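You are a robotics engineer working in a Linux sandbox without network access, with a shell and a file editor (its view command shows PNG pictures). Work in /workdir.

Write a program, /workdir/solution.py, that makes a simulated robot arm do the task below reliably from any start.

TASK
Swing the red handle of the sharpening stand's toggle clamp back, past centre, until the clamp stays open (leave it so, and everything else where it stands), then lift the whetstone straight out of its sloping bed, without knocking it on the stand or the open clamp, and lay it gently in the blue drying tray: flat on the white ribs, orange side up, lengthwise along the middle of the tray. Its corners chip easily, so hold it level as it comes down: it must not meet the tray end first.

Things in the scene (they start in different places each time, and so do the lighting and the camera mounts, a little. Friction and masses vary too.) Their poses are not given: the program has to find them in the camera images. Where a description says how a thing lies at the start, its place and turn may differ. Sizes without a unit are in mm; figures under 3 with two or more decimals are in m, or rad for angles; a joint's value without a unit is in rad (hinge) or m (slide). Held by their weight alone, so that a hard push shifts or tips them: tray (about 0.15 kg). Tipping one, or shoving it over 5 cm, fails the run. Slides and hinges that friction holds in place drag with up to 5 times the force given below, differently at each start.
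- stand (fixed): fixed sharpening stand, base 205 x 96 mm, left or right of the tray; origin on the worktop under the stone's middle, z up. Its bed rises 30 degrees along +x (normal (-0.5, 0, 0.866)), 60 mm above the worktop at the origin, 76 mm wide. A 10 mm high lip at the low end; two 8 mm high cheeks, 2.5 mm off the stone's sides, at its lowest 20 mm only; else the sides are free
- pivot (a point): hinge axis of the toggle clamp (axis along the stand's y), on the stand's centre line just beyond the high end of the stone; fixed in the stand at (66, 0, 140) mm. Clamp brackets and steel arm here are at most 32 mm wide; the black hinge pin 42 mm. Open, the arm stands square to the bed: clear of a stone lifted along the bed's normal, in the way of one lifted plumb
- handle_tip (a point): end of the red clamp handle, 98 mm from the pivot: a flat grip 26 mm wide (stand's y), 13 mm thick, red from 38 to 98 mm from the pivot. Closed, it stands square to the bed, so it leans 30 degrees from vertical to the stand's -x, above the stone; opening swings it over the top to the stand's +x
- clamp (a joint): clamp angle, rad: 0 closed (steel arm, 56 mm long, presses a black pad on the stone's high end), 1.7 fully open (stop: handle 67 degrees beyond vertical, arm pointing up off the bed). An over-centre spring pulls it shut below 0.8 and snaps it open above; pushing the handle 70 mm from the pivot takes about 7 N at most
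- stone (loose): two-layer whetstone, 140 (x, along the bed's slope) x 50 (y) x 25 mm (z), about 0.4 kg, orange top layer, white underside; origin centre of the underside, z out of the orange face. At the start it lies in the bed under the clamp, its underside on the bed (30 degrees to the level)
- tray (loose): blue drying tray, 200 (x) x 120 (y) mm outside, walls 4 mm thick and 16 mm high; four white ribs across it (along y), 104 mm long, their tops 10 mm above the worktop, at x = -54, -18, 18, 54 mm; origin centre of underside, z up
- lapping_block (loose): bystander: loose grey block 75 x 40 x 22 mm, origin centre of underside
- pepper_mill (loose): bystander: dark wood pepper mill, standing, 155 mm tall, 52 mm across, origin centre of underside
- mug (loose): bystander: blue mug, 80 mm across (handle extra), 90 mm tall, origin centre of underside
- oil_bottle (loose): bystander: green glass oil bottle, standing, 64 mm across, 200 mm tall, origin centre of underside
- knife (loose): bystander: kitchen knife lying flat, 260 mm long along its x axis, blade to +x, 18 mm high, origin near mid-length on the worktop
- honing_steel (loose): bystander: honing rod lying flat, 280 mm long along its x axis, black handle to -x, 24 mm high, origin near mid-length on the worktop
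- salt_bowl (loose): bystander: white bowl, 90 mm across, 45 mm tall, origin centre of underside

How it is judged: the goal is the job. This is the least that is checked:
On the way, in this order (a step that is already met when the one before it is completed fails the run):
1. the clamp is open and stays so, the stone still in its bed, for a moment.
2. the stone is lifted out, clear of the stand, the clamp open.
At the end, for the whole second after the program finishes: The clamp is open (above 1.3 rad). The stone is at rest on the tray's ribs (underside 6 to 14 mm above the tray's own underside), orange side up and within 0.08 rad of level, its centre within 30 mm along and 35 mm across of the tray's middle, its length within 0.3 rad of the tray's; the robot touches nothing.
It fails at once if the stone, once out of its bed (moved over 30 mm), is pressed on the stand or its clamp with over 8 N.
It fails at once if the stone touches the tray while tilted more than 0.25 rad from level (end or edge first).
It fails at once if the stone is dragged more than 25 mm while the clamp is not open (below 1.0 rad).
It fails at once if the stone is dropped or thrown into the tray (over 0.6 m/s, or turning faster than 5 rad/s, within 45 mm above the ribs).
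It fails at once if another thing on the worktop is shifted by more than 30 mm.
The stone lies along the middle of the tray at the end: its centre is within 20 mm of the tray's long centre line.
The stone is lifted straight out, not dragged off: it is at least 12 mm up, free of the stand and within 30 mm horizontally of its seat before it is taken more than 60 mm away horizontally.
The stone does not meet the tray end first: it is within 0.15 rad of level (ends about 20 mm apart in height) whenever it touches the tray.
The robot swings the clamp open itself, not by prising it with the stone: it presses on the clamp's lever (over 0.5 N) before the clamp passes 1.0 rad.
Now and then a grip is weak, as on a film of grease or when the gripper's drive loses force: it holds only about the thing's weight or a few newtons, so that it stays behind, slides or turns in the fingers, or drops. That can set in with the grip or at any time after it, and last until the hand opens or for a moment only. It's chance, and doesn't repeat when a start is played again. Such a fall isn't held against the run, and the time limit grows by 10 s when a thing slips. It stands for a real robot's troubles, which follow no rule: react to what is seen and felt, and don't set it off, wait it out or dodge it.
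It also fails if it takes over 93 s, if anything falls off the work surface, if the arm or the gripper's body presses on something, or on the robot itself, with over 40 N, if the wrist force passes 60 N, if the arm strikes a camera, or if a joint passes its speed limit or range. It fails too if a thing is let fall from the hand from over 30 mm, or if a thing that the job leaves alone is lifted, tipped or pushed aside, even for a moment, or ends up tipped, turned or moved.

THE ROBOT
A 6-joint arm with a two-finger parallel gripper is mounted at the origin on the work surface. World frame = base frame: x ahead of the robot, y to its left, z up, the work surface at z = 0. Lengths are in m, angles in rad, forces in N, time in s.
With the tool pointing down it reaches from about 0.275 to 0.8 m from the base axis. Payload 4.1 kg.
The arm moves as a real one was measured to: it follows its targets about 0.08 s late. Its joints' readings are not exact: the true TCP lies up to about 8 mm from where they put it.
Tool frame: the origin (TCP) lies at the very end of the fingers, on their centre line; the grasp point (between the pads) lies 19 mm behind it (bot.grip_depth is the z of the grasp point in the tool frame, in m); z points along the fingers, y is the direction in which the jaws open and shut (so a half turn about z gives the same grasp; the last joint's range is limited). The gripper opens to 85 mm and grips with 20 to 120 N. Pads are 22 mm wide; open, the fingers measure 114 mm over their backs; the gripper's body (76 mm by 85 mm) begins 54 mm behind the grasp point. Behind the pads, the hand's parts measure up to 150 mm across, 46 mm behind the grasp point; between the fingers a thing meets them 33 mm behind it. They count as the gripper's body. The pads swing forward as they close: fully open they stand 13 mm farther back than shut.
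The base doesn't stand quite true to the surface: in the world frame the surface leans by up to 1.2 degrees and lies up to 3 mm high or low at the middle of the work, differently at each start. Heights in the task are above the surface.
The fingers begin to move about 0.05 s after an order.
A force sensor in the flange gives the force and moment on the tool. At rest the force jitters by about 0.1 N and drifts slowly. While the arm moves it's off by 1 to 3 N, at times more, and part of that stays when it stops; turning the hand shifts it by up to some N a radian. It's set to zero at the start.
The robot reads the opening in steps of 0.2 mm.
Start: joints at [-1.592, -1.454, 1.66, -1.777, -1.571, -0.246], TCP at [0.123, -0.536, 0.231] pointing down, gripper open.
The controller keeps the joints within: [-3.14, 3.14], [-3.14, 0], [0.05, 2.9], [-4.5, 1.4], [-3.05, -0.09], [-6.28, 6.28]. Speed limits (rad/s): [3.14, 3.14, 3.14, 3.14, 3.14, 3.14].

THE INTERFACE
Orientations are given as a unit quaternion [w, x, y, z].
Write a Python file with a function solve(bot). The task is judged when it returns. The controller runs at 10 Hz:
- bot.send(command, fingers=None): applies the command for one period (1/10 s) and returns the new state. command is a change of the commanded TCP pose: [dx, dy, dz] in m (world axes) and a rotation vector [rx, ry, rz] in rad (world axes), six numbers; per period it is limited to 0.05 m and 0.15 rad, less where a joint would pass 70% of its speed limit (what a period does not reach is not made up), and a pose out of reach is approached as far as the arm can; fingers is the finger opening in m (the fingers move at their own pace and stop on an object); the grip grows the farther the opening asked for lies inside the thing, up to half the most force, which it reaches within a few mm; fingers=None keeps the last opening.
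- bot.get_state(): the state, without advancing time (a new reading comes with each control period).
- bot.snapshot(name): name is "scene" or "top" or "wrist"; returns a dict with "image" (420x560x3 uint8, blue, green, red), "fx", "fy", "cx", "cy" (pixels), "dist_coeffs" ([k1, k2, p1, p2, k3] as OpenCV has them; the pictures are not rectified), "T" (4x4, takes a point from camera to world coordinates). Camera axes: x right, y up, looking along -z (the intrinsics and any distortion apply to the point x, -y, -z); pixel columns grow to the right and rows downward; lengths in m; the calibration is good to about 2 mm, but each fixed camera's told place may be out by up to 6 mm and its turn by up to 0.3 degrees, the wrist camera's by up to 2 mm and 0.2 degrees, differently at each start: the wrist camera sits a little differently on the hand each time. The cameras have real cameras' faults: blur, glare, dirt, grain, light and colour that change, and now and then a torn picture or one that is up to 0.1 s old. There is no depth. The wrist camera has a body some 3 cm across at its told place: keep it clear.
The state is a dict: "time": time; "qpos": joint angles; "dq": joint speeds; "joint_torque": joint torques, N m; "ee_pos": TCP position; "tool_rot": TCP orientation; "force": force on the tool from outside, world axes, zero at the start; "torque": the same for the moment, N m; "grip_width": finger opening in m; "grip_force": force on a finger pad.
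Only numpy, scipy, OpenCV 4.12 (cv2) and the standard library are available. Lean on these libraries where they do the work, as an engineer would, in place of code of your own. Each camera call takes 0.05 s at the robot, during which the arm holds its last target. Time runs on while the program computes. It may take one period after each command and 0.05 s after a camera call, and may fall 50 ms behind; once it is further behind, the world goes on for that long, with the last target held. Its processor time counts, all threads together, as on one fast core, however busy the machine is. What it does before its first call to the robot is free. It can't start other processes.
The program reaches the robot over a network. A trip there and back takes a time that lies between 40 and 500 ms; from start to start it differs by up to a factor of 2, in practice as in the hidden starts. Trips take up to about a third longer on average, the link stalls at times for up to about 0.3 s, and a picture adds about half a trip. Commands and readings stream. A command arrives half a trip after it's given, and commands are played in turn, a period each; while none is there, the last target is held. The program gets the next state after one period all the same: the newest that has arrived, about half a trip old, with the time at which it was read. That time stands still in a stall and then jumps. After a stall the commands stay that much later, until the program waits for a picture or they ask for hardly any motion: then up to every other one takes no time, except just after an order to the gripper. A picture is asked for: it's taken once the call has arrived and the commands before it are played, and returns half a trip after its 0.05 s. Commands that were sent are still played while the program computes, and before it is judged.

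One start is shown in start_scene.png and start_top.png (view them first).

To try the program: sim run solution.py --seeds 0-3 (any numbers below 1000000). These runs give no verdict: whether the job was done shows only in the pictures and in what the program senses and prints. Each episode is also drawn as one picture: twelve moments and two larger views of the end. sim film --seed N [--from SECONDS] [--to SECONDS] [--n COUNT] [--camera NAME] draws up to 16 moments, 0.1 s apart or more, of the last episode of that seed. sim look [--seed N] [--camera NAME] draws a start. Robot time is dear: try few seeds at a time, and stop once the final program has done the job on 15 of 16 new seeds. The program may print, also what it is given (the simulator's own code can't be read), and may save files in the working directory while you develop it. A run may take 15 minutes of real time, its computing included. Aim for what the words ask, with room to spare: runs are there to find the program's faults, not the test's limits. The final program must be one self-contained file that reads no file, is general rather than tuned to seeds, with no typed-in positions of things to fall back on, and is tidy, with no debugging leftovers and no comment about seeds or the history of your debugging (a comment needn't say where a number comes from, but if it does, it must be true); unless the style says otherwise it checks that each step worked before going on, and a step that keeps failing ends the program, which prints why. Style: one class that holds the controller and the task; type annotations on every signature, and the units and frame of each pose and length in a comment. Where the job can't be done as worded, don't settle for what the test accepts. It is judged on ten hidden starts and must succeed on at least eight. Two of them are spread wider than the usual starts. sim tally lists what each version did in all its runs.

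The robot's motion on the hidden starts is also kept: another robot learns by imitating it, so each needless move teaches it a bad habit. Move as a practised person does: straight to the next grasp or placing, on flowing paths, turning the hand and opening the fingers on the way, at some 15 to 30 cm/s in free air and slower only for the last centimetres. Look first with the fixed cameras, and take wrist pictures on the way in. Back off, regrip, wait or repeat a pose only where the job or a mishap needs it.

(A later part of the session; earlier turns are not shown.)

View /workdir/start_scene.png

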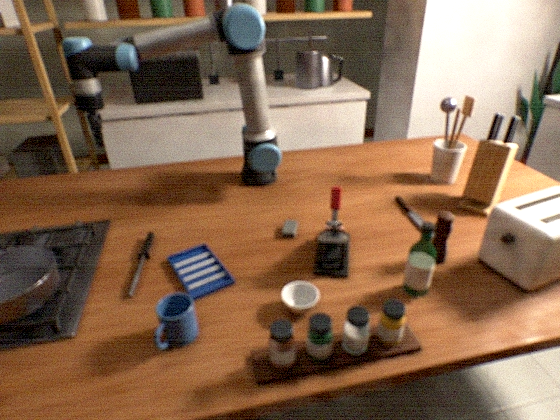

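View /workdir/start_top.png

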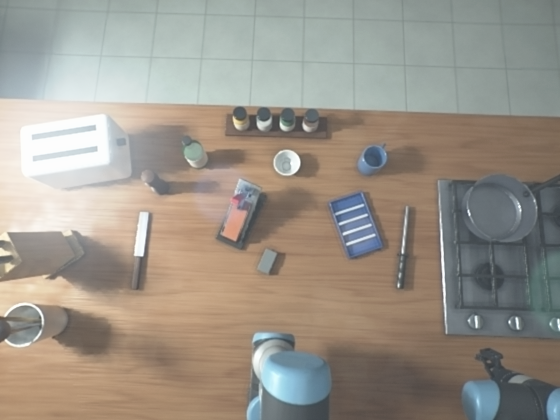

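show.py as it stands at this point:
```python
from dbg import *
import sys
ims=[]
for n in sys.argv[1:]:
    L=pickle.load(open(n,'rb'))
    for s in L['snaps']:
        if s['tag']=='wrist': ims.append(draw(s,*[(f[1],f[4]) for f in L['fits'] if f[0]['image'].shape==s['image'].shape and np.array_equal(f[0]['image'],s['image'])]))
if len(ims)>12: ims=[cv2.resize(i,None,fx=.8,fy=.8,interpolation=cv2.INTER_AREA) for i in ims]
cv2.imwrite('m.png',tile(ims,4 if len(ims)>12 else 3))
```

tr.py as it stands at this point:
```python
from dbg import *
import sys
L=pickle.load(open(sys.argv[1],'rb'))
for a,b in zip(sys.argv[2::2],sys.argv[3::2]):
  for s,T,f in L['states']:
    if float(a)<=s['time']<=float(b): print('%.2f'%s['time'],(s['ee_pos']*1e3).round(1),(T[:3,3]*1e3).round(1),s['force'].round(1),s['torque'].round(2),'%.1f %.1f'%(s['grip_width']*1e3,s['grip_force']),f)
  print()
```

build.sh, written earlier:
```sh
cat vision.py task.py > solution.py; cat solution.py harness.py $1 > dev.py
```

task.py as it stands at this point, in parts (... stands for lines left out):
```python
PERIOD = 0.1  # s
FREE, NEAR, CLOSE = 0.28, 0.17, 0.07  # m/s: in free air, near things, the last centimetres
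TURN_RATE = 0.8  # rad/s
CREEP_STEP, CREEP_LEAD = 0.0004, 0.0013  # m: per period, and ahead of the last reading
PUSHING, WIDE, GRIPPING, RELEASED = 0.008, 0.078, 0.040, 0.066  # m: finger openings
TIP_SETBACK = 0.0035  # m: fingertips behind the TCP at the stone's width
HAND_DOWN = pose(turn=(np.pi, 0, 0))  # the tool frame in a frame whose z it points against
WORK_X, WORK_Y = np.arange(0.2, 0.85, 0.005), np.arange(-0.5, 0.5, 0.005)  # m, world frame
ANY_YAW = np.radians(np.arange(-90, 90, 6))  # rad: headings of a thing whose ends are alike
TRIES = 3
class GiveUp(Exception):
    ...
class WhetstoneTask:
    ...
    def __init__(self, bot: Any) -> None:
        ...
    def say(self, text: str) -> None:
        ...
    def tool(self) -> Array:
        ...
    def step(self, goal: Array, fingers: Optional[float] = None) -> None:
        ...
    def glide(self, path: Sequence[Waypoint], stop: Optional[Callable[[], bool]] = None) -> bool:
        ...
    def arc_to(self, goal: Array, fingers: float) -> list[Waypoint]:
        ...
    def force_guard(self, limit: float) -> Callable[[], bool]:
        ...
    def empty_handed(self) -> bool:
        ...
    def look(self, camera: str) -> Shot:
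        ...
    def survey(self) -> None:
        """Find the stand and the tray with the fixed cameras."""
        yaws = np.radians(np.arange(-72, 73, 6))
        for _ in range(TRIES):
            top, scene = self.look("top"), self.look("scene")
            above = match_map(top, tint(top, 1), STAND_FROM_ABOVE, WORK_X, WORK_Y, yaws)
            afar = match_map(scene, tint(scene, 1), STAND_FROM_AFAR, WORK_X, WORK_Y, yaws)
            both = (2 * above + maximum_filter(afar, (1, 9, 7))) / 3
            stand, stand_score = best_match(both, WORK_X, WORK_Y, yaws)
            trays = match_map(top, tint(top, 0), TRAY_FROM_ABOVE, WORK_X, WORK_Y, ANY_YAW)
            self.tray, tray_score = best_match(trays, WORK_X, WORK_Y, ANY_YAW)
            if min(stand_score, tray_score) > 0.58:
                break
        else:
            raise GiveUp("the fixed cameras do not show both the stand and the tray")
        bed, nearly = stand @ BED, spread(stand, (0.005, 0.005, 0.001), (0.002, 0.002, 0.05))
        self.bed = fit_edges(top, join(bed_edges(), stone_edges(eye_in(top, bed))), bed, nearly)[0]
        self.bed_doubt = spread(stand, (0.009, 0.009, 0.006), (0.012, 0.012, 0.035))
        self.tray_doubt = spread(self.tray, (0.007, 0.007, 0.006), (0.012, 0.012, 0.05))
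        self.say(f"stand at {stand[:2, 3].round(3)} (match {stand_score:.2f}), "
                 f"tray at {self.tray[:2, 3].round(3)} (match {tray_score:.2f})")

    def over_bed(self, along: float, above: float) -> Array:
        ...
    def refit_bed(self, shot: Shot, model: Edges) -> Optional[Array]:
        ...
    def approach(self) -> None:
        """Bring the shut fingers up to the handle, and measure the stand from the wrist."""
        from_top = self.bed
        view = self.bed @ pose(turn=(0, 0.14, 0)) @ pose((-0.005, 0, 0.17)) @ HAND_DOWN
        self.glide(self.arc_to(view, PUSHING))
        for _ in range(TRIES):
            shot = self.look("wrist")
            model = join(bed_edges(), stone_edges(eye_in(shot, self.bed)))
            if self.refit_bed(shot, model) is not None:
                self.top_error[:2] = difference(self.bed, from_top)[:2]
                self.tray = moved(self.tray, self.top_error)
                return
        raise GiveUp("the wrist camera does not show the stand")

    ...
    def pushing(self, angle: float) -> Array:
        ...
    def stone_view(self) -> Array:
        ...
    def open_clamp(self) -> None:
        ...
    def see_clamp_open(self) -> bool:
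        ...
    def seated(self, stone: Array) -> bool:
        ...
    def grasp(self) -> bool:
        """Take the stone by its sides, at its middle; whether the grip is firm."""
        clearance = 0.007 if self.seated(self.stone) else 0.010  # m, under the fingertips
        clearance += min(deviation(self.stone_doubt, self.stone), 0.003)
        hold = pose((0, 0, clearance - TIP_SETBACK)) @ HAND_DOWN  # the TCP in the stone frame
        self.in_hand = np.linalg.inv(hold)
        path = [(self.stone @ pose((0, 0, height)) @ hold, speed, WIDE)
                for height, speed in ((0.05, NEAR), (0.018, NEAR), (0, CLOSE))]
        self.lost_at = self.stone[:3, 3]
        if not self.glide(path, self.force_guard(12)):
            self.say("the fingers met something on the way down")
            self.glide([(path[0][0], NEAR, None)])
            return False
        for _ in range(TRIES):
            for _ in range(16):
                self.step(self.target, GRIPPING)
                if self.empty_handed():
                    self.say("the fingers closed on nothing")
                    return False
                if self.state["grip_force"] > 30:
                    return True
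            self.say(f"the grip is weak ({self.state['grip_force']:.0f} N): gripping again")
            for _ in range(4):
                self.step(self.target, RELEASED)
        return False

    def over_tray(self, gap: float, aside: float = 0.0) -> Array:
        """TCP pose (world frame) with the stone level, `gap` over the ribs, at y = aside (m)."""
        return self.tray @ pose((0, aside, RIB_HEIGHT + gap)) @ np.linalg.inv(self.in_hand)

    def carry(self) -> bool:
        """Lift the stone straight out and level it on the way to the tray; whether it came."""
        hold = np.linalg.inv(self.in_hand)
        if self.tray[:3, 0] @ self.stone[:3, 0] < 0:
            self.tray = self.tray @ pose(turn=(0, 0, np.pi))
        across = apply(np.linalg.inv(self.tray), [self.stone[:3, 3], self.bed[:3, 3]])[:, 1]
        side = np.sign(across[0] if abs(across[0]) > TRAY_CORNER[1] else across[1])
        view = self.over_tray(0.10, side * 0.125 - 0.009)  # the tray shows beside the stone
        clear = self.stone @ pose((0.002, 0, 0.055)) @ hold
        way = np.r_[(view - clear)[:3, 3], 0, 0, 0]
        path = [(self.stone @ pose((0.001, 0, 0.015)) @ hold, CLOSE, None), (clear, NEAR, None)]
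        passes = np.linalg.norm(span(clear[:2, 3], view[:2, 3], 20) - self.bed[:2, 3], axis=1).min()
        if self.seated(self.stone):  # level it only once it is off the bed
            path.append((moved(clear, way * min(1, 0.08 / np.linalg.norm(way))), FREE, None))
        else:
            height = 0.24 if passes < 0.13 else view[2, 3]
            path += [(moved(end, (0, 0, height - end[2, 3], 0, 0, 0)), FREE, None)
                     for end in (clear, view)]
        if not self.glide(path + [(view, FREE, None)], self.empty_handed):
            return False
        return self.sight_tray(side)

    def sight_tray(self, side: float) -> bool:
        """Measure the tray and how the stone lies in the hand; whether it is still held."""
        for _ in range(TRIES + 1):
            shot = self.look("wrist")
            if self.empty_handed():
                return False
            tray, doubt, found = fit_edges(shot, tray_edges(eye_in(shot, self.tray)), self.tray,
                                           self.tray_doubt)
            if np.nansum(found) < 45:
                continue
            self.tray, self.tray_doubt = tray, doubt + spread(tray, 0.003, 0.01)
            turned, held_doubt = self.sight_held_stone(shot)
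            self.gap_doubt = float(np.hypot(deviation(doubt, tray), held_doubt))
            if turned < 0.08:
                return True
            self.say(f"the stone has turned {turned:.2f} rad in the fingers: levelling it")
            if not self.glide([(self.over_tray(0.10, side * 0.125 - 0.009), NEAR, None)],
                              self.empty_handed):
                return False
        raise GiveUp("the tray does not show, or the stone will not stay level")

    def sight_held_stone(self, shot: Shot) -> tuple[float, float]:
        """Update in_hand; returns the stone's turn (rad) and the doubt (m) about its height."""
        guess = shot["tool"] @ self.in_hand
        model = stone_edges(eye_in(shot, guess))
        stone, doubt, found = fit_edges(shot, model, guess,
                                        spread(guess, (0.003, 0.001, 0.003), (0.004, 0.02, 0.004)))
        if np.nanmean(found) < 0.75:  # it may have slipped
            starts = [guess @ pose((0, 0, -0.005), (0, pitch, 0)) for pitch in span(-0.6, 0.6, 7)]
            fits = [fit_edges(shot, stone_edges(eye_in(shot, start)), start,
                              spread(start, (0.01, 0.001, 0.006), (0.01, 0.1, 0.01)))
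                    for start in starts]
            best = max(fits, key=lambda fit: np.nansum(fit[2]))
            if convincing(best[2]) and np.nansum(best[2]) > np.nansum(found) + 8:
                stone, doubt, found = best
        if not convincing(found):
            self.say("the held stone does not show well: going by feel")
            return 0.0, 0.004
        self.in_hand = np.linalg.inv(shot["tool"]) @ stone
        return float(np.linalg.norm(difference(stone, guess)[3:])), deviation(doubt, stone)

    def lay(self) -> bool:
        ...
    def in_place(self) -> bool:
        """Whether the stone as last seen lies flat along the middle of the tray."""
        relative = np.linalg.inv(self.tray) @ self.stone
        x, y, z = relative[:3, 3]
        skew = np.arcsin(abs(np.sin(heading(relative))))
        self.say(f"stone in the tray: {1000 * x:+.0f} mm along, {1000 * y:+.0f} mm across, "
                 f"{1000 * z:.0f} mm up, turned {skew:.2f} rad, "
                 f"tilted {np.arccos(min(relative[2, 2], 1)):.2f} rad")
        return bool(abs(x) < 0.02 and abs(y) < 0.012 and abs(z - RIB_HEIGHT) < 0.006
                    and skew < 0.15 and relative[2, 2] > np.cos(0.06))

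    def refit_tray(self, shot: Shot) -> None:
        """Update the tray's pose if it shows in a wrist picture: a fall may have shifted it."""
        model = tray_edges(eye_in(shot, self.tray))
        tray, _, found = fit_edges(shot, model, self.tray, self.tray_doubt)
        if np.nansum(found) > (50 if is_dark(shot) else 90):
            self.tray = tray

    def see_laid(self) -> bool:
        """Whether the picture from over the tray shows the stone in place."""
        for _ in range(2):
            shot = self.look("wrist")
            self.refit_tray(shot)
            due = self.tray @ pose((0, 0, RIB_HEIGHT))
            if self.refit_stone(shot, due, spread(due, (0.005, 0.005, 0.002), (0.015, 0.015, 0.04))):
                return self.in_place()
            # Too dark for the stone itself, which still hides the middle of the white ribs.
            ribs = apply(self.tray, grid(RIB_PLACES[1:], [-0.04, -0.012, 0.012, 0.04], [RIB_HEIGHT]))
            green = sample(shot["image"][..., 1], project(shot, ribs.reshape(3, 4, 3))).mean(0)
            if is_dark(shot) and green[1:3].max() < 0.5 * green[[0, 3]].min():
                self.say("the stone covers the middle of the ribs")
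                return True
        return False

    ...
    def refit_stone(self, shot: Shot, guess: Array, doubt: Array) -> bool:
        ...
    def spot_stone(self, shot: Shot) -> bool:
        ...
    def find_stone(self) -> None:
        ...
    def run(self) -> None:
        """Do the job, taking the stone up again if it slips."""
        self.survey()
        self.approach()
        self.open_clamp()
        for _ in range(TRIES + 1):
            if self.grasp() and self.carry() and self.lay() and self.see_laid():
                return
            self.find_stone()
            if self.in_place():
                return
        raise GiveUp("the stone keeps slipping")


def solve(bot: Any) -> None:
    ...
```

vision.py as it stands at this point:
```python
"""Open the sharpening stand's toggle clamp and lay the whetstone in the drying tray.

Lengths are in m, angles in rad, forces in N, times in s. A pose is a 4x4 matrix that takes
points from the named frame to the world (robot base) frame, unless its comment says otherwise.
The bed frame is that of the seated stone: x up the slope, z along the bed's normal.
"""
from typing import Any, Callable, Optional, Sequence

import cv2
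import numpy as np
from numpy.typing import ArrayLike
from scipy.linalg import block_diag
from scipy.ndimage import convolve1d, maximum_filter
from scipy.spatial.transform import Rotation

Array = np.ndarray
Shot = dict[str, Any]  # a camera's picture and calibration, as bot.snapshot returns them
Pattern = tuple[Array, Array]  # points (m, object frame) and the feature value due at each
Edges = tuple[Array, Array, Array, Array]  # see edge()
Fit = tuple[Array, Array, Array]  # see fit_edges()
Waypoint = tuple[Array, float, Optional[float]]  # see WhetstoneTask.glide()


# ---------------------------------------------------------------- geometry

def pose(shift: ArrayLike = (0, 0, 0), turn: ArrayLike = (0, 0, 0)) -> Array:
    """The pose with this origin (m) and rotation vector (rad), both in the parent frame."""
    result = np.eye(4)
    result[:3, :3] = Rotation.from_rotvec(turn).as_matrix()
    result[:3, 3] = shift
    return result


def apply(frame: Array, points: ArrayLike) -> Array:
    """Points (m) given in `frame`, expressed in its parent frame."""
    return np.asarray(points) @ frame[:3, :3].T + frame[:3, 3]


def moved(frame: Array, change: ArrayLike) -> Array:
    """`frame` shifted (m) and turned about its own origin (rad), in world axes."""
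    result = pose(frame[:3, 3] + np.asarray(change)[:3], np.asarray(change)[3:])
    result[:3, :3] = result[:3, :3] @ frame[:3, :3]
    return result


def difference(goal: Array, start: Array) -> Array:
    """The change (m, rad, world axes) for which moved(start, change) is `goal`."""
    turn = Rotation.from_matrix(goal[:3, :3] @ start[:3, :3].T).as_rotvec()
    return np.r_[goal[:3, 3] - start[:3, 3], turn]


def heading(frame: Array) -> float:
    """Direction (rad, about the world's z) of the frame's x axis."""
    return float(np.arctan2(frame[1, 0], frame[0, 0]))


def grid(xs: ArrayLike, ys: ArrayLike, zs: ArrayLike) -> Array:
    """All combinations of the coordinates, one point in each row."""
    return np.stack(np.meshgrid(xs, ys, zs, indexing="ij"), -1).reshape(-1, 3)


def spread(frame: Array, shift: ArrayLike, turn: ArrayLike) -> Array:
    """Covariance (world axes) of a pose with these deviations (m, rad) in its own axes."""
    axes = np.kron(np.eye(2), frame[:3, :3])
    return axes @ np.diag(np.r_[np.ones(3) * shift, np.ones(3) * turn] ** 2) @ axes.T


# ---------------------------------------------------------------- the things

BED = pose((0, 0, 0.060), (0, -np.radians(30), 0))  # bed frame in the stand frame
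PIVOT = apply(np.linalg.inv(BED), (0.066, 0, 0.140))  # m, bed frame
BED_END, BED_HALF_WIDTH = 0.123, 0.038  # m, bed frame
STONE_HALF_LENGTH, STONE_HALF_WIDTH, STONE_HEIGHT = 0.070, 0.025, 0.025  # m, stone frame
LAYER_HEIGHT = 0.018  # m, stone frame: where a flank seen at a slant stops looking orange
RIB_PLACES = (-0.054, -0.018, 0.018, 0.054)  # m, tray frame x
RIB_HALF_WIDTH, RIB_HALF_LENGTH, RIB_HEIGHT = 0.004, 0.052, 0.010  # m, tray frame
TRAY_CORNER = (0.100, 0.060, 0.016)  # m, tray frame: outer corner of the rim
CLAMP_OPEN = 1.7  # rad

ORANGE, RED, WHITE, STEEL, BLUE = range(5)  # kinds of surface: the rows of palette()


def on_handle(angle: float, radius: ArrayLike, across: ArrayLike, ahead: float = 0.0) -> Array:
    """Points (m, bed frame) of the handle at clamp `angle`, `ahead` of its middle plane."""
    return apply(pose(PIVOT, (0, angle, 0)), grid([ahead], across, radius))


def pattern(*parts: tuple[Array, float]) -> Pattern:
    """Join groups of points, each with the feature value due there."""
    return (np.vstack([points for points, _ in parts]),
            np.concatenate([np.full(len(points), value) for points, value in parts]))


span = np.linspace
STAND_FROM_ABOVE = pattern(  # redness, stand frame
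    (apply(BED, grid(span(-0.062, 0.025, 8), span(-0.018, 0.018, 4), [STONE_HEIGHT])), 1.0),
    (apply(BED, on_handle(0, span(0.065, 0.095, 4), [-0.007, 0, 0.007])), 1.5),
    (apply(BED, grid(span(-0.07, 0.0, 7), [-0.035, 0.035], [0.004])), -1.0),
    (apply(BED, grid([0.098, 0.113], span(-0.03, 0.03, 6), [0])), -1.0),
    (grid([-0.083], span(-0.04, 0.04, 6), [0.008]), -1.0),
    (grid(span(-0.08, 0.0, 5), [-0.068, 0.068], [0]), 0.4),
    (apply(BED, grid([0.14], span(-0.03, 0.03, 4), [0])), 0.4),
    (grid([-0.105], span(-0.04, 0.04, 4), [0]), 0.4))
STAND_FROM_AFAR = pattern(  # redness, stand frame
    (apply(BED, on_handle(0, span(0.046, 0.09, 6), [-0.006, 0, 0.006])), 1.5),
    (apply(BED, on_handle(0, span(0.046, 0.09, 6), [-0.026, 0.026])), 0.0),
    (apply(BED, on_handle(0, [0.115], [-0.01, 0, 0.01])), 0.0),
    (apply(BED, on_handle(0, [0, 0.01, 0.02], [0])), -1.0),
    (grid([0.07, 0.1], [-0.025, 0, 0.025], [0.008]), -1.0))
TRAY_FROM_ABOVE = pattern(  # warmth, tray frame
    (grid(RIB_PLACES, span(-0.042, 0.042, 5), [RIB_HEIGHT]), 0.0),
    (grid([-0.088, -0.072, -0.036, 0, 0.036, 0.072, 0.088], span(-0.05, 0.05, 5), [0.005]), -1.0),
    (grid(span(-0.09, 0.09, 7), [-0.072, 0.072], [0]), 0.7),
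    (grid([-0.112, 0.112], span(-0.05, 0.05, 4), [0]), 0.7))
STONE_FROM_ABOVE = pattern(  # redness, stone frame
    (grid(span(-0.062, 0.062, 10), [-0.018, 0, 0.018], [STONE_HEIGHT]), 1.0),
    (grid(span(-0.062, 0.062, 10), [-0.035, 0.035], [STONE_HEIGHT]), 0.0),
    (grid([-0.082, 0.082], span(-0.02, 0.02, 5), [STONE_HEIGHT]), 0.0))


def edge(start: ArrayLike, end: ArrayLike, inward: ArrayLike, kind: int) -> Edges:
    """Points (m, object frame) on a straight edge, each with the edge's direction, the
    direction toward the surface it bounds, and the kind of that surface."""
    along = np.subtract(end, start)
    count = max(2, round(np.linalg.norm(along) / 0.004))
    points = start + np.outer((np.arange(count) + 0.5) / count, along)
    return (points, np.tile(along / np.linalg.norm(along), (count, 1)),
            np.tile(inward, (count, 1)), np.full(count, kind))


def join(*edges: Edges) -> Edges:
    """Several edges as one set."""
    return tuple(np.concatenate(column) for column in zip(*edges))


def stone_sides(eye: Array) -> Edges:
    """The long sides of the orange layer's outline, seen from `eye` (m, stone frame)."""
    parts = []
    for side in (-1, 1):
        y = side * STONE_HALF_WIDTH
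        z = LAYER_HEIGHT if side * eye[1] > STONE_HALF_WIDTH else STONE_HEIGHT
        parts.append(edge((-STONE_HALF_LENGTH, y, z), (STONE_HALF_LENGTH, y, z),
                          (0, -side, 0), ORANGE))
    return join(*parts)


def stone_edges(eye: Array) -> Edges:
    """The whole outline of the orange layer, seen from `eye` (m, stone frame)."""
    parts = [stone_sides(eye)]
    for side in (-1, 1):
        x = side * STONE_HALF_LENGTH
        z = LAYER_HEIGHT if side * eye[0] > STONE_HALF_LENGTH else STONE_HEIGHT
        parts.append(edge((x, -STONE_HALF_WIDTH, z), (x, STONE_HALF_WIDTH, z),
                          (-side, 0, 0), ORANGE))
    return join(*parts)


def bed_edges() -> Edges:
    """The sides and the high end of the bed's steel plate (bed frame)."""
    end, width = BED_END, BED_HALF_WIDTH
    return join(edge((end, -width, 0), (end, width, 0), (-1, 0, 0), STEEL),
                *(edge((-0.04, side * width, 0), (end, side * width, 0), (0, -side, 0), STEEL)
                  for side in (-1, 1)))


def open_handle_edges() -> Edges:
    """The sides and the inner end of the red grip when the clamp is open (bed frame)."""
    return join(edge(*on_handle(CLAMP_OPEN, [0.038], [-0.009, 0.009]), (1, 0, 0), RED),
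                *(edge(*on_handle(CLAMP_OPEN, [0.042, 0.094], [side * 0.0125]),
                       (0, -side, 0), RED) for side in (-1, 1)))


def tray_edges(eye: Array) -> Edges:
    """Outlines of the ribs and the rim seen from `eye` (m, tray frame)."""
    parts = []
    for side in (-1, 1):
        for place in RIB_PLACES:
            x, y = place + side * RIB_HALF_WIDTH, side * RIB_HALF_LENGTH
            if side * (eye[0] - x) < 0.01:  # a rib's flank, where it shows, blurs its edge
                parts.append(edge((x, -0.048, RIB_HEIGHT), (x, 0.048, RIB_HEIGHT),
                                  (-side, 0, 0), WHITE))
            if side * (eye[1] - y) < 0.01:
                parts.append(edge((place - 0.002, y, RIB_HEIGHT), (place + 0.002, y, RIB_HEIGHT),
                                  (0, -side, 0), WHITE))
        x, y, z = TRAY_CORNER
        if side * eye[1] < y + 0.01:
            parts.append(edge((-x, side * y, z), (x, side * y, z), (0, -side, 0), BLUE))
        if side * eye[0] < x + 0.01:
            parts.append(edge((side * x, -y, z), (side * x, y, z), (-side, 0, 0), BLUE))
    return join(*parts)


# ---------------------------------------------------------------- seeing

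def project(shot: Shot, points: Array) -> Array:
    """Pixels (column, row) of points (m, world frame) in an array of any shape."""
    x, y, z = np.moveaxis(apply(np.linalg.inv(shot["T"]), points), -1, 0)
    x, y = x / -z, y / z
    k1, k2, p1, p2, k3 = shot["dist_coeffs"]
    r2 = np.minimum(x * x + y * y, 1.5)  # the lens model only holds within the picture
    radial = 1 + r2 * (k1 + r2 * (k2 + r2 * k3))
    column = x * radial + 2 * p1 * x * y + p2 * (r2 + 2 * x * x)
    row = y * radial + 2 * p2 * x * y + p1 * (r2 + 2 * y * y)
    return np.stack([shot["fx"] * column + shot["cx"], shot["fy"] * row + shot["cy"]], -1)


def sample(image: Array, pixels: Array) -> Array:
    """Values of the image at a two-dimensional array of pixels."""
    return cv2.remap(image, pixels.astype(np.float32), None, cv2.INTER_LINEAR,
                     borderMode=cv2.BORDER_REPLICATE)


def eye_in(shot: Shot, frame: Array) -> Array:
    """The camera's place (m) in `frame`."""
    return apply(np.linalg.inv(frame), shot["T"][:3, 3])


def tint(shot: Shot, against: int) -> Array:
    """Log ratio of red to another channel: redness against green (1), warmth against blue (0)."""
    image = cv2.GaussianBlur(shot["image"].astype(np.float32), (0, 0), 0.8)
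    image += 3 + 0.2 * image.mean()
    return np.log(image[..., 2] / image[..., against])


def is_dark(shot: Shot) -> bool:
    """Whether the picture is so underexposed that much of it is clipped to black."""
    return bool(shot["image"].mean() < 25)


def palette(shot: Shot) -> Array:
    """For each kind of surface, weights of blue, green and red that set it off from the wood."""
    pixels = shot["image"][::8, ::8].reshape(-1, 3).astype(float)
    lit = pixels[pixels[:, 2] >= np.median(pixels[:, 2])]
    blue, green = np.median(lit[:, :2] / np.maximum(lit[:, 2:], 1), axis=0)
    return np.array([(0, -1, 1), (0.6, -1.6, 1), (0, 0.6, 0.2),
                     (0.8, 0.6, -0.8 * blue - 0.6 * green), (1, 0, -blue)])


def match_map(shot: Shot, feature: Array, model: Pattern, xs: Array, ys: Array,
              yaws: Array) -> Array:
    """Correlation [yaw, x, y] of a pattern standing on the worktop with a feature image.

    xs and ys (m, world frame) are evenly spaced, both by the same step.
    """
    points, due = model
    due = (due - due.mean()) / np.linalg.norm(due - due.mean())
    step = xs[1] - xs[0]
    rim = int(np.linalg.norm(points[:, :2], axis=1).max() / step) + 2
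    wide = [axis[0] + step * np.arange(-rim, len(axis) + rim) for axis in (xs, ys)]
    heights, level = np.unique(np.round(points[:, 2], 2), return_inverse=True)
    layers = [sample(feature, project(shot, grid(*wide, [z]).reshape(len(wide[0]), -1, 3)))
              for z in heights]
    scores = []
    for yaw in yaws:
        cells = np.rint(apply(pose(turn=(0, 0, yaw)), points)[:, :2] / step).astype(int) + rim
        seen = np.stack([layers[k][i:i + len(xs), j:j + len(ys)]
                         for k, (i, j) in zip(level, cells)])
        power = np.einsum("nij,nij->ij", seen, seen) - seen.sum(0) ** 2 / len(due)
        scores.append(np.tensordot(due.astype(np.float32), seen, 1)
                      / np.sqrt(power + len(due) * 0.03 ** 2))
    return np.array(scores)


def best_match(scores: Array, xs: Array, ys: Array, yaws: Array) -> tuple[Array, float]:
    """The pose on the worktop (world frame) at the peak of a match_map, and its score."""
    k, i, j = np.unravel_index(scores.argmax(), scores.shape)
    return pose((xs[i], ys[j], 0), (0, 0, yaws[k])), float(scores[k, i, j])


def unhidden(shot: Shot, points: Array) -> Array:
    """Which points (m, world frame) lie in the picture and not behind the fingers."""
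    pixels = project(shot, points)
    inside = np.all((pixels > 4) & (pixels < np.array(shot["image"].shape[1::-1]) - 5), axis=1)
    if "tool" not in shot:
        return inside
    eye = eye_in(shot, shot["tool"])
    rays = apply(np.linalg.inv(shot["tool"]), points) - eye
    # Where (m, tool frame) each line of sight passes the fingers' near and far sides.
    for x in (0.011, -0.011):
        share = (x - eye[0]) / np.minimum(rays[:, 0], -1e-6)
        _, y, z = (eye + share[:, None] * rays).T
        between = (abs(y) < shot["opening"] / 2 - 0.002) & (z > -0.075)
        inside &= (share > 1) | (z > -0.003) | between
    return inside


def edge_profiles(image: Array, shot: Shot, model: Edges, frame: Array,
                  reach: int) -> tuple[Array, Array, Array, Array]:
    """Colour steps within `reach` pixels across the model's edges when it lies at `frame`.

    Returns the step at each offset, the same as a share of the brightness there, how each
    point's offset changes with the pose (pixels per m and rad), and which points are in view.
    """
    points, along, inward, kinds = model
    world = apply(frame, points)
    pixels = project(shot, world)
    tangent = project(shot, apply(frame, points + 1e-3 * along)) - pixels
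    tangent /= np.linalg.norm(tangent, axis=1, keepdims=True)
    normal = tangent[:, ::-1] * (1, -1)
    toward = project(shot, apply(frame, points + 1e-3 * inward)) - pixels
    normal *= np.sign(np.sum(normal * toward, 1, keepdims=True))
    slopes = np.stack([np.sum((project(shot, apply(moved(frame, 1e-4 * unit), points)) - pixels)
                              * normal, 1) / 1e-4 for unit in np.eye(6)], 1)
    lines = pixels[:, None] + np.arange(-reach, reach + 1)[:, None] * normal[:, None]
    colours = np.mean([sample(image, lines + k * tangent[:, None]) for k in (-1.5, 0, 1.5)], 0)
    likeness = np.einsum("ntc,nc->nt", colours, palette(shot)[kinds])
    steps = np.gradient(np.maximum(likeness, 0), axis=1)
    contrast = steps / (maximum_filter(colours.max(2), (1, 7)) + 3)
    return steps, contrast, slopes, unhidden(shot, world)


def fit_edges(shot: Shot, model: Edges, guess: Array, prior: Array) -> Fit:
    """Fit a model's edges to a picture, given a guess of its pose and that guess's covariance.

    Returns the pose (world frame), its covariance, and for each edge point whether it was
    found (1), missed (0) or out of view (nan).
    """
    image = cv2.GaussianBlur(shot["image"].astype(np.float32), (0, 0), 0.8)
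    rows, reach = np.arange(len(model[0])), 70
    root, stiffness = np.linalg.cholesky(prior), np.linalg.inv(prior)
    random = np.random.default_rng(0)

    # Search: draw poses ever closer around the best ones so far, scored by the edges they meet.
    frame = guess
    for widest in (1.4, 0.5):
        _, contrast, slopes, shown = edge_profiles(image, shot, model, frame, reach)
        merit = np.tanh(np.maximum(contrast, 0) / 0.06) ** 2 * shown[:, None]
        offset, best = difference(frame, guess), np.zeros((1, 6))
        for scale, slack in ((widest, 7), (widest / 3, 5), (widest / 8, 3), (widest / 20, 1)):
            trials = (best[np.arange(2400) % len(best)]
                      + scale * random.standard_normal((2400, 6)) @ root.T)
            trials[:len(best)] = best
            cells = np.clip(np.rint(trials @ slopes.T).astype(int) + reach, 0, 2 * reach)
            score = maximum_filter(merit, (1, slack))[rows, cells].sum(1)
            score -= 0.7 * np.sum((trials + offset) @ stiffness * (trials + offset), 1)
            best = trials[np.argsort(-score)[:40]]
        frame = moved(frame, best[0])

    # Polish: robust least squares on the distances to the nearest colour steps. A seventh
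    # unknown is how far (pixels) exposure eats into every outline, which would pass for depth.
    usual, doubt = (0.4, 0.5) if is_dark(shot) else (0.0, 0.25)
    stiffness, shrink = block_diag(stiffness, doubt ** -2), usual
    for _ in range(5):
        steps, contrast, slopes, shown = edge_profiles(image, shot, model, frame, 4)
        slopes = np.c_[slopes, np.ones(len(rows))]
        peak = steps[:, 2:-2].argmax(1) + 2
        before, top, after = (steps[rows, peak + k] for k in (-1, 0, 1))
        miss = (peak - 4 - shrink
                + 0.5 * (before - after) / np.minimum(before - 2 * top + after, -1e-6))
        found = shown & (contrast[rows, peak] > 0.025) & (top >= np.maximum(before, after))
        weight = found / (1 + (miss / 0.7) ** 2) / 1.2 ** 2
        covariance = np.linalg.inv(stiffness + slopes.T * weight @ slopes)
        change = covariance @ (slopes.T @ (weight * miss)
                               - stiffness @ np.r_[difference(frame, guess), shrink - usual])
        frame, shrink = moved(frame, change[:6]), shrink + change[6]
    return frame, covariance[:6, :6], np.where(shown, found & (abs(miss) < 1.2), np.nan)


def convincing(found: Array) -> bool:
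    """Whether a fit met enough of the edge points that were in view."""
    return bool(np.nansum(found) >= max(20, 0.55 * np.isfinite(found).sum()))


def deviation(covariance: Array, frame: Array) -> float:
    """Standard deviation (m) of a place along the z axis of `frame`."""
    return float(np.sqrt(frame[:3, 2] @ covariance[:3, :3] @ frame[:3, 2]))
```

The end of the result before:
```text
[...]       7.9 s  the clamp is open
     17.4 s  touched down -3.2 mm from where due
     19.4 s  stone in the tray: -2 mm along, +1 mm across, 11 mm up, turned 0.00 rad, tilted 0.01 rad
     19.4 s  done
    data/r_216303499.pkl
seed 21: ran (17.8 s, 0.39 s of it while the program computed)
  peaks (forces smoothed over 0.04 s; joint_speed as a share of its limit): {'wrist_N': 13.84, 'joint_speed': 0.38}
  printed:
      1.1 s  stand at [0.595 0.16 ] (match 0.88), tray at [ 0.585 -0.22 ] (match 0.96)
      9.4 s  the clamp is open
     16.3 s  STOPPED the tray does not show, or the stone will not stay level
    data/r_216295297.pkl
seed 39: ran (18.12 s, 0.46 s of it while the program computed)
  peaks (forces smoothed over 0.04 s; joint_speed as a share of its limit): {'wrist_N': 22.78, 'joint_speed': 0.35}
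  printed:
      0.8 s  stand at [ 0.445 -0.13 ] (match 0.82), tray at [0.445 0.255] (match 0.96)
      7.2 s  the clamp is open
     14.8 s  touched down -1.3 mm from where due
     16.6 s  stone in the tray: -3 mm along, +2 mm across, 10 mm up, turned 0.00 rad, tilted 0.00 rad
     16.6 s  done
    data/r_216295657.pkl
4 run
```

```bash
cd /workdir; python3 show.py data/r_216295297.pkl data/r_216303499.pkl data/r_216319428.pkl; python3 tr.py data/r_216319428.pkl 10 12.8
```

View /workdir/m.png

```text
10.11 [378.6 264.1 102. ] [393.1 258.4  67.6] [-4.2 -1.6 -2. ] [ 0.22  0.95 -0.01] 78.0 0.0 0.078
10.21 [382.6 262.4  89. ] [394.2 257.9  65.4] [-5.2 -1.1 -2.7] [ 0.2   0.96 -0.01] 78.0 0.0 0.078
10.31 [387.2 260.6  78.8] [394.5 257.8  64.8] [-4.2 -2.2 -2.3] [ 0.2   0.92 -0.01] 78.0 0.0 0.078
10.38 [390.1 259.5  73.2] [394.6 257.8  64.8] [-4.3 -1.5 -2.8] [ 0.2   0.93 -0.01] 78.0 0.0 0.078
10.51 [393.  258.3  67.4] [394.6 257.8  64.8] [-4.1 -1.5 -2.1] [ 0.21  0.92 -0.01] 78.0 0.0 0.04
10.60 [394.1 257.9  65.6] [394.6 257.8  64.8] [-3.8 -1.5 -1.8] [ 0.21  0.91 -0.01] 78.0 0.0 0.04
10.68 [394.4 257.8  64.9] [394.6 257.8  64.8] [-3.9 -1.5 -1.7] [ 0.2   0.9  -0.02] 78.0 0.0 0.04
10.81 [394.6 257.8  64.8] [394.6 257.8  64.8] [-4.2 -1.6 -1.7] [ 0.19  0.9  -0.01] 73.4 0.0 0.04
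10.91 [394.6 257.8  64.8] [394.6 257.8  64.8] [-3.9 -1.5 -1.7] [ 0.2   0.91 -0.02] 59.2 0.0 0.04
10.97 [394.6 258.   64.9] [394.6 257.8  64.8] [-3.8  0.7 -0.7] [0.59 0.74 0.24] 50.6 0.7 0.04
11.10 [394.7 258.1  65.3] [394.6 257.8  64.8] [-10.8   0.7   7.4] [ 0.15  1.44 -0.17] 48.8 61.1 0.04
11.19 [394.7 258.1  65.2] [394.3 257.9  65.3] [-7.1  1.   3.4] [0.33 0.97 0.09] 48.6 62.6 None
11.27 [394.6 258.   65. ] [393.4 258.3  67.4] [-3.8 -0.7 -1. ] [0.28 0.71 0.09] 49.5 19.3 None
11.39 [394.7 257.9  64.9] [391.2 259.1  72.2] [-4.2 -0.2 -0.7] [0.41 0.76 0.15] 49.7 16.0 None
11.50 [394.6 257.9  65. ] [387.3 260.6  80.6] [-3.4 -0.6 -2.6] [0.34 0.72 0.11] 49.7 15.7 None
11.60 [394.1 258.   65.6] [382.  261.5  91.7] [-3.5 -1.  -3.5] [0.33 0.88 0.08] 49.7 15.2 None
11.68 [393.4 258.2  67.1] [377.  257.7 102.6] [-3.2 -1.7 -3.7] [0.33 0.88 0.08] 49.7 14.4 None
11.81 [390.4 259.4  73.6] [374.2 245.2 110. ] [-3.2 -1.3 -3.7] [0.34 0.87 0.07] 49.7 10.3 None
11.91 [386.3 260.6  82.2] [373.9 224.2 113.2] [-2.8 -1.3 -2.2] [0.25 0.88 0.01] 45.1 0.0 None
11.97 [383.  261.   89.5] [375.1 200.  113.9] [-3.6 -1.7 -3.2] [0.28 0.94 0.03] 40.0 0.0 None
12.10 [377.3 255.9 102.7] [375.2 200.9 115. ] [-4.2 -0.4 -2.6] [0.32 0.91 0.05] 40.0 0.0 0.078
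12.20 [374.8 242.9 109.9] [375.8 204.6 119.3] [-4.1 -0.6 -0.9] [0.33 0.91 0.05] 40.0 0.0 0.078
12.30 [374.4 222.4 113.1] [377.  211.9 127.9] [-4.8 -0.2 -2.7] [0.27 0.93 0.02] 40.0 0.0 0.078
12.41 [375.  202.8 114.1] [378.6 222.  139.7] [-4.9 -3.1 -3. ] [-0.08  0.92 -0.16] 44.6 0.0 0.078
12.49 [375.3 201.3 115.5] [380.4 233.  152.5] [-4.1 -1.4 -2.8] [ 0.13  0.93 -0.05] 56.8 0.0 0.078
12.61 [376.  205.9 120.8] [382.1 243.5 164.9] [-4.4 -1.5 -3.1] [ 0.14  0.93 -0.04] 73.4 0.0 0.078
12.70 [377.1 212.7 128.8] [383.5 252.4 175.4] [-4.3 -3.  -3.1] [ 0.16  0.95 -0.04] 78.0 0.0 0.078
12.79 [378.7 221.8 139.4] [384.4 258.2 182.1] [-4.6 -1.6 -3.2] [ 0.16  0.93 -0.03] 78.0 0.0 0.078
```

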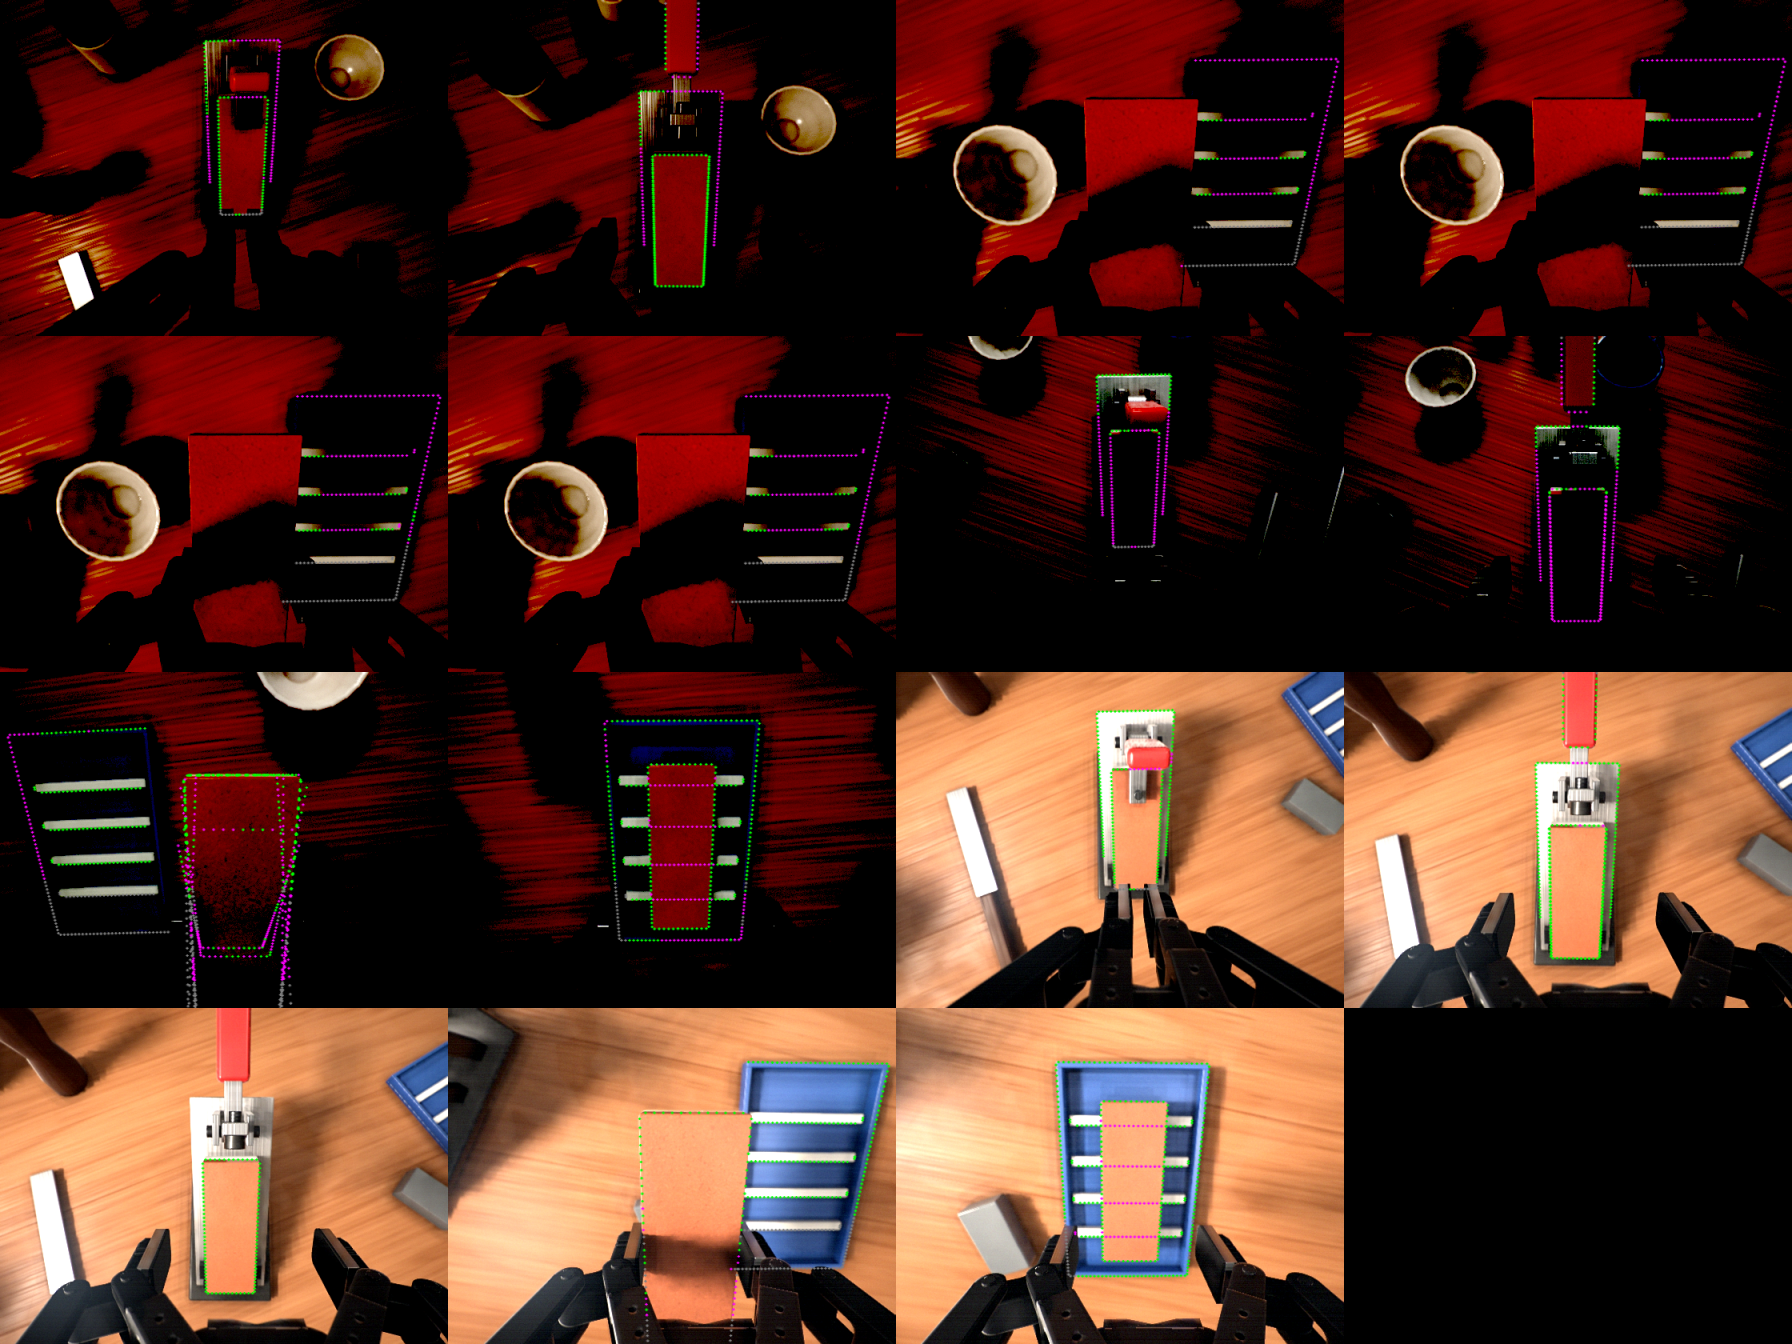

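```bash
cd /workdir; python3 - <<'E'
s=open('task.py').read()
def rep(a,b):
    global s
    assert a in s,a
    s=s.replace(a,b)
a=s.index("        for _ in range(TRIES):\n            for _ in range(16)");b=s.index("    def over_tray")
s=s[:a]+'''        return self.squeeze()

    def squeeze(self) -> bool:
        """Close the fingers; whether the stone is between them."""
        for _ in range(20):
            self.step(self.target, GRIPPING)
            if self.empty_handed():
                self.say("the fingers closed on nothing")
                return False
            if self.state["grip_force"] > FIRM:
                break
        return True

'''+s[b:]
rep("whether the grip is firm.","whether it is between the fingers.")
rep("TRIES = 3","FIRM = 30.0  # N on a pad: about half the usual grip\nTRIES = 3")
rep('''        if not self.glide(path + [(view, FREE, None)], self.empty_handed):
            return False
        return self.sight_tray(side)
''','''        path.append((view, FREE, None))

        start = self.target

        def weak_at_the_start() -> bool:
            return bool(self.state["grip_force"] < FIRM
                        and np.linalg.norm(difference(self.target, start)[:3]) < 0.01)

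        for _ in range(TRIES):
            if not weak_at_the_start() and self.glide(
                    path, lambda: self.empty_handed() or weak_at_the_start()):
                return self.sight_tray(side)
            if self.empty_handed():
                self.say("the stone has slipped out")
                return False
            self.say(f"the grip is weak ({self.state['grip_force']:.0f} N): gripping again")
            self.glide([(start, CLOSE, RELEASED)])
            if not self.squeeze():
                return False
        raise GiveUp("the grip stays weak")
''')
a=s.index("        for _ in range(TRIES + 1):\n            shot");b=s.index("    def sight_held_stone")
s=s[:a]+'''        for attempt in range(TRIES + 1):
            shot = self.look("wrist")
            if self.empty_handed():
                self.say("the stone has slipped out")
                return False
            if not self.refit_tray(shot):
                if attempt == 0:
                    continue
                self.say("the tray does not show from the wrist: going by the top camera")
            turned, held_doubt = self.sight_held_stone(shot)
            self.gap_doubt = float(np.hypot(deviation(self.tray_doubt, self.tray), held_doubt))
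            if turned < 0.08:
                return True
            self.say(f"the stone has turned {turned:.2f} rad in the fingers: levelling it")
            if not self.glide([(self.tray_view(side), NEAR, None)], self.empty_handed):
                return False
        raise GiveUp("the stone will not stay level in the fingers")

'''+s[b:]
rep('''        view = self.over_tray(0.10, side * 0.125 - 0.009)  # the tray shows beside the stone
''','''        view = self.tray_view(side)
''')
rep('''    def carry(self)''','''    def tray_view(self, side: float) -> Array:
        """TCP pose (world frame) on this side (+1 or -1) from which the stone hides no rib."""
        return self.over_tray(0.10, side * 0.13 - 0.009)

    def carry(self)''')
a=s.index("    def refit_tray");b=s.index("    def see_laid")
s=s[:a]+'''    def refit_tray(self, shot: Shot) -> bool:
        """Improve the tray's pose from a wrist picture; whether the tray shows in it."""
        model = tray_edges(eye_in(shot, self.tray))
        tray, doubt, found = fit_edges(shot, model, self.tray,
                                       self.tray_doubt + spread(self.tray, 0.003, 0.005))
        shows = bool(np.nansum(found) >= (22 if is_dark(shot) else 70))
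        if shows:
            self.tray, self.tray_doubt = tray, doubt
        return shows

'''+s[b:]
rep('''        if not convincing(found):
            self.say("the held''','''        if not convincing(found, 0.35 if is_dark(shot) else 0.55):
            self.say("the held''')
rep("""            if self.in_place():
                return
        raise""","""            if not self.seated(self.stone) and self.in_place():
                return
        raise""")
rep("stone in the tray: {","stone, from the tray's middle: {")
open('task.py','w').write(s)
s=open('vision.py').read()
rep('''def convincing(found: Array) -> bool:
    """Whether a fit met enough of the edge points that were in view."""
    return bool(np.nansum(found) >= max(20, 0.55 * np''','''def convincing(found: Array, share: float = 0.55) -> bool:
    """Whether a fit met this share of the edge points that were in view."""
    return bool(np.nansum(found) >= max(16, share * np''')
open('vision.py','w').write(s)
E
sh build.sh; sim run dev.py --seeds 21,22,5,20,28,30,11,12 | grep -v drawn
```

```text
seed 21: ran (23.38 s, 0.8 s of it while the program computed)
  peaks (forces smoothed over 0.04 s; joint_speed as a share of its limit): {'wrist_N': 14.45, 'joint_speed': 0.39}
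  printed:
      1.1 s  stand at [0.595 0.16 ] (match 0.88), tray at [ 0.585 -0.22 ] (match 0.96)
      9.4 s  the clamp is open
     19.9 s  touched down -3.0 mm from where due
     21.8 s  stone, from the tray's middle: +3 mm along, +0 mm across, 9 mm up, turned 0.00 rad, tilted 0.00 rad
     21.8 s  done
    data/r_216421907.pkl
seed 22: ran (18.37 s, 0.84 s of it while the program computed)
  peaks (forces smoothed over 0.04 s; joint_speed as a share of its limit): {'wrist_N': 12.83, 'joint_speed': 0.27}
  printed:
      0.7 s  stand at [ 0.485 -0.235] (match 0.89), tray at [0.475 0.11 ] (match 0.85)
      7.2 s  the clamp is open
     15.2 s  touched down -1.7 mm from where due
     16.9 s  stone, from the tray's middle: -1 mm along, +0 mm across, 9 mm up, turned 0.00 rad, tilted 0.01 rad
     16.9 s  done
    data/r_216412349.pkl
seed 5: ran (17.48 s, 0.68 s of it while the program computed)
  peaks (forces smoothed over 0.04 s; joint_speed as a share of its limit): {'wrist_N': 18.7, 'joint_speed': 0.35}
  printed:
      0.8 s  stand at [ 0.455 -0.275] (match 0.92), tray at [0.515 0.16 ] (match 0.98)
      6.7 s  the clamp is open
     14.3 s  touched down +0.0 mm from where due
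     15.9 s  stone, from the tray's middle: -2 mm along, +1 mm across, 10 mm up, turned 0.00 rad, tilted 0.01 rad
     15.9 s  done
    data/r_216412737.pkl
seed 20: ran (18.18 s, 0.68 s of it while the program computed)
  peaks (forces smoothed over 0.04 s; joint_speed as a share of its limit): {'wrist_N': 13.67, 'joint_speed': 0.3}
  printed:
      0.7 s  stand at [ 0.44  -0.355] (match 0.89), tray at [0.425 0.08 ] (match 0.99)
      6.7 s  the clamp is open
     15.0 s  touched down -1.5 mm from where due
     16.6 s  stone, from the tray's middle: -2 mm along, +2 mm across, 10 mm up, turned 0.00 rad, tilted 0.01 rad
     16.6 s  done
    data/r_216415467.pkl
seed 28: ran (20.82 s, 0.75 s of it while the program computed)
  peaks (forces smoothed over 0.04 s; joint_speed as a share of its limit): {'wrist_N': 13.01, 'joint_speed': 0.4}
  printed:
      0.8 s  stand at [0.56  0.345] (match 0.90), tray at [ 0.5 -0.1] (match 0.94)
      9.6 s  the clamp is open
     17.6 s  touched down -0.8 mm from where due
     19.3 s  stone, from the tray's middle: +1 mm along, -1 mm across, 10 mm up, turned 0.00 rad, tilted 0.00 rad
     19.3 s  done
    data/r_216438663.pkl
seed 30: ran (21.97 s, 0.63 s of it while the program computed)
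  peaks (forces smoothed over 0.04 s; joint_speed as a share of its limit): {'wrist_N': 20.86, 'joint_speed': 0.33}
  printed:
      1.1 s  stand at [0.405 0.3  ] (match 0.86), tray at [ 0.45 -0.07] (match 0.97)
      9.7 s  the clamp is open
     18.5 s  touched down -2.4 mm from where due
     20.4 s  stone, from the tray's middle: +3 mm along, -1 mm across, 9 mm up, turned 0.00 rad, tilted 0.00 rad
     20.4 s  done
    data/r_216443907.pkl
seed 11: ran (22.9 s, 0.62 s of it while the program computed)
  peaks (forces smoothed over 0.04 s; joint_speed as a share of its limit): {'wrist_N': 48.34, 'joint_speed': 0.34}
  printed:
      1.1 s  stand at [0.445 0.245] (match 0.90), tray at [ 0.445 -0.125] (match 0.96)
      9.5 s  the clamp is open
     19.4 s  touched down -4.3 mm from where due
     21.2 s  stone, from the tray's middle: +3 mm along, -2 mm across, 9 mm up, turned 0.01 rad, tilted 0.00 rad
     21.2 s  done
    data/r_216445812.pkl
seed 12: ran (19.92 s, 0.87 s of it while the program computed)
  peaks (forces smoothed over 0.04 s; joint_speed as a share of its limit): {'wrist_N': 14.97, 'joint_speed': 0.33}
  printed:
      1.0 s  stand at [ 0.53  -0.205] (match 0.93), tray at [0.525 0.245] (match 0.96)
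      8.0 s  the clamp is open
     16.4 s  touched down +0.8 mm from where due
     18.3 s  stone, from the tray's middle: -3 mm along, +2 mm across, 10 mm up, turned 0.00 rad, tilted 0.01 rad
     18.3 s  done
    data/r_216451684.pkl
8 run
```

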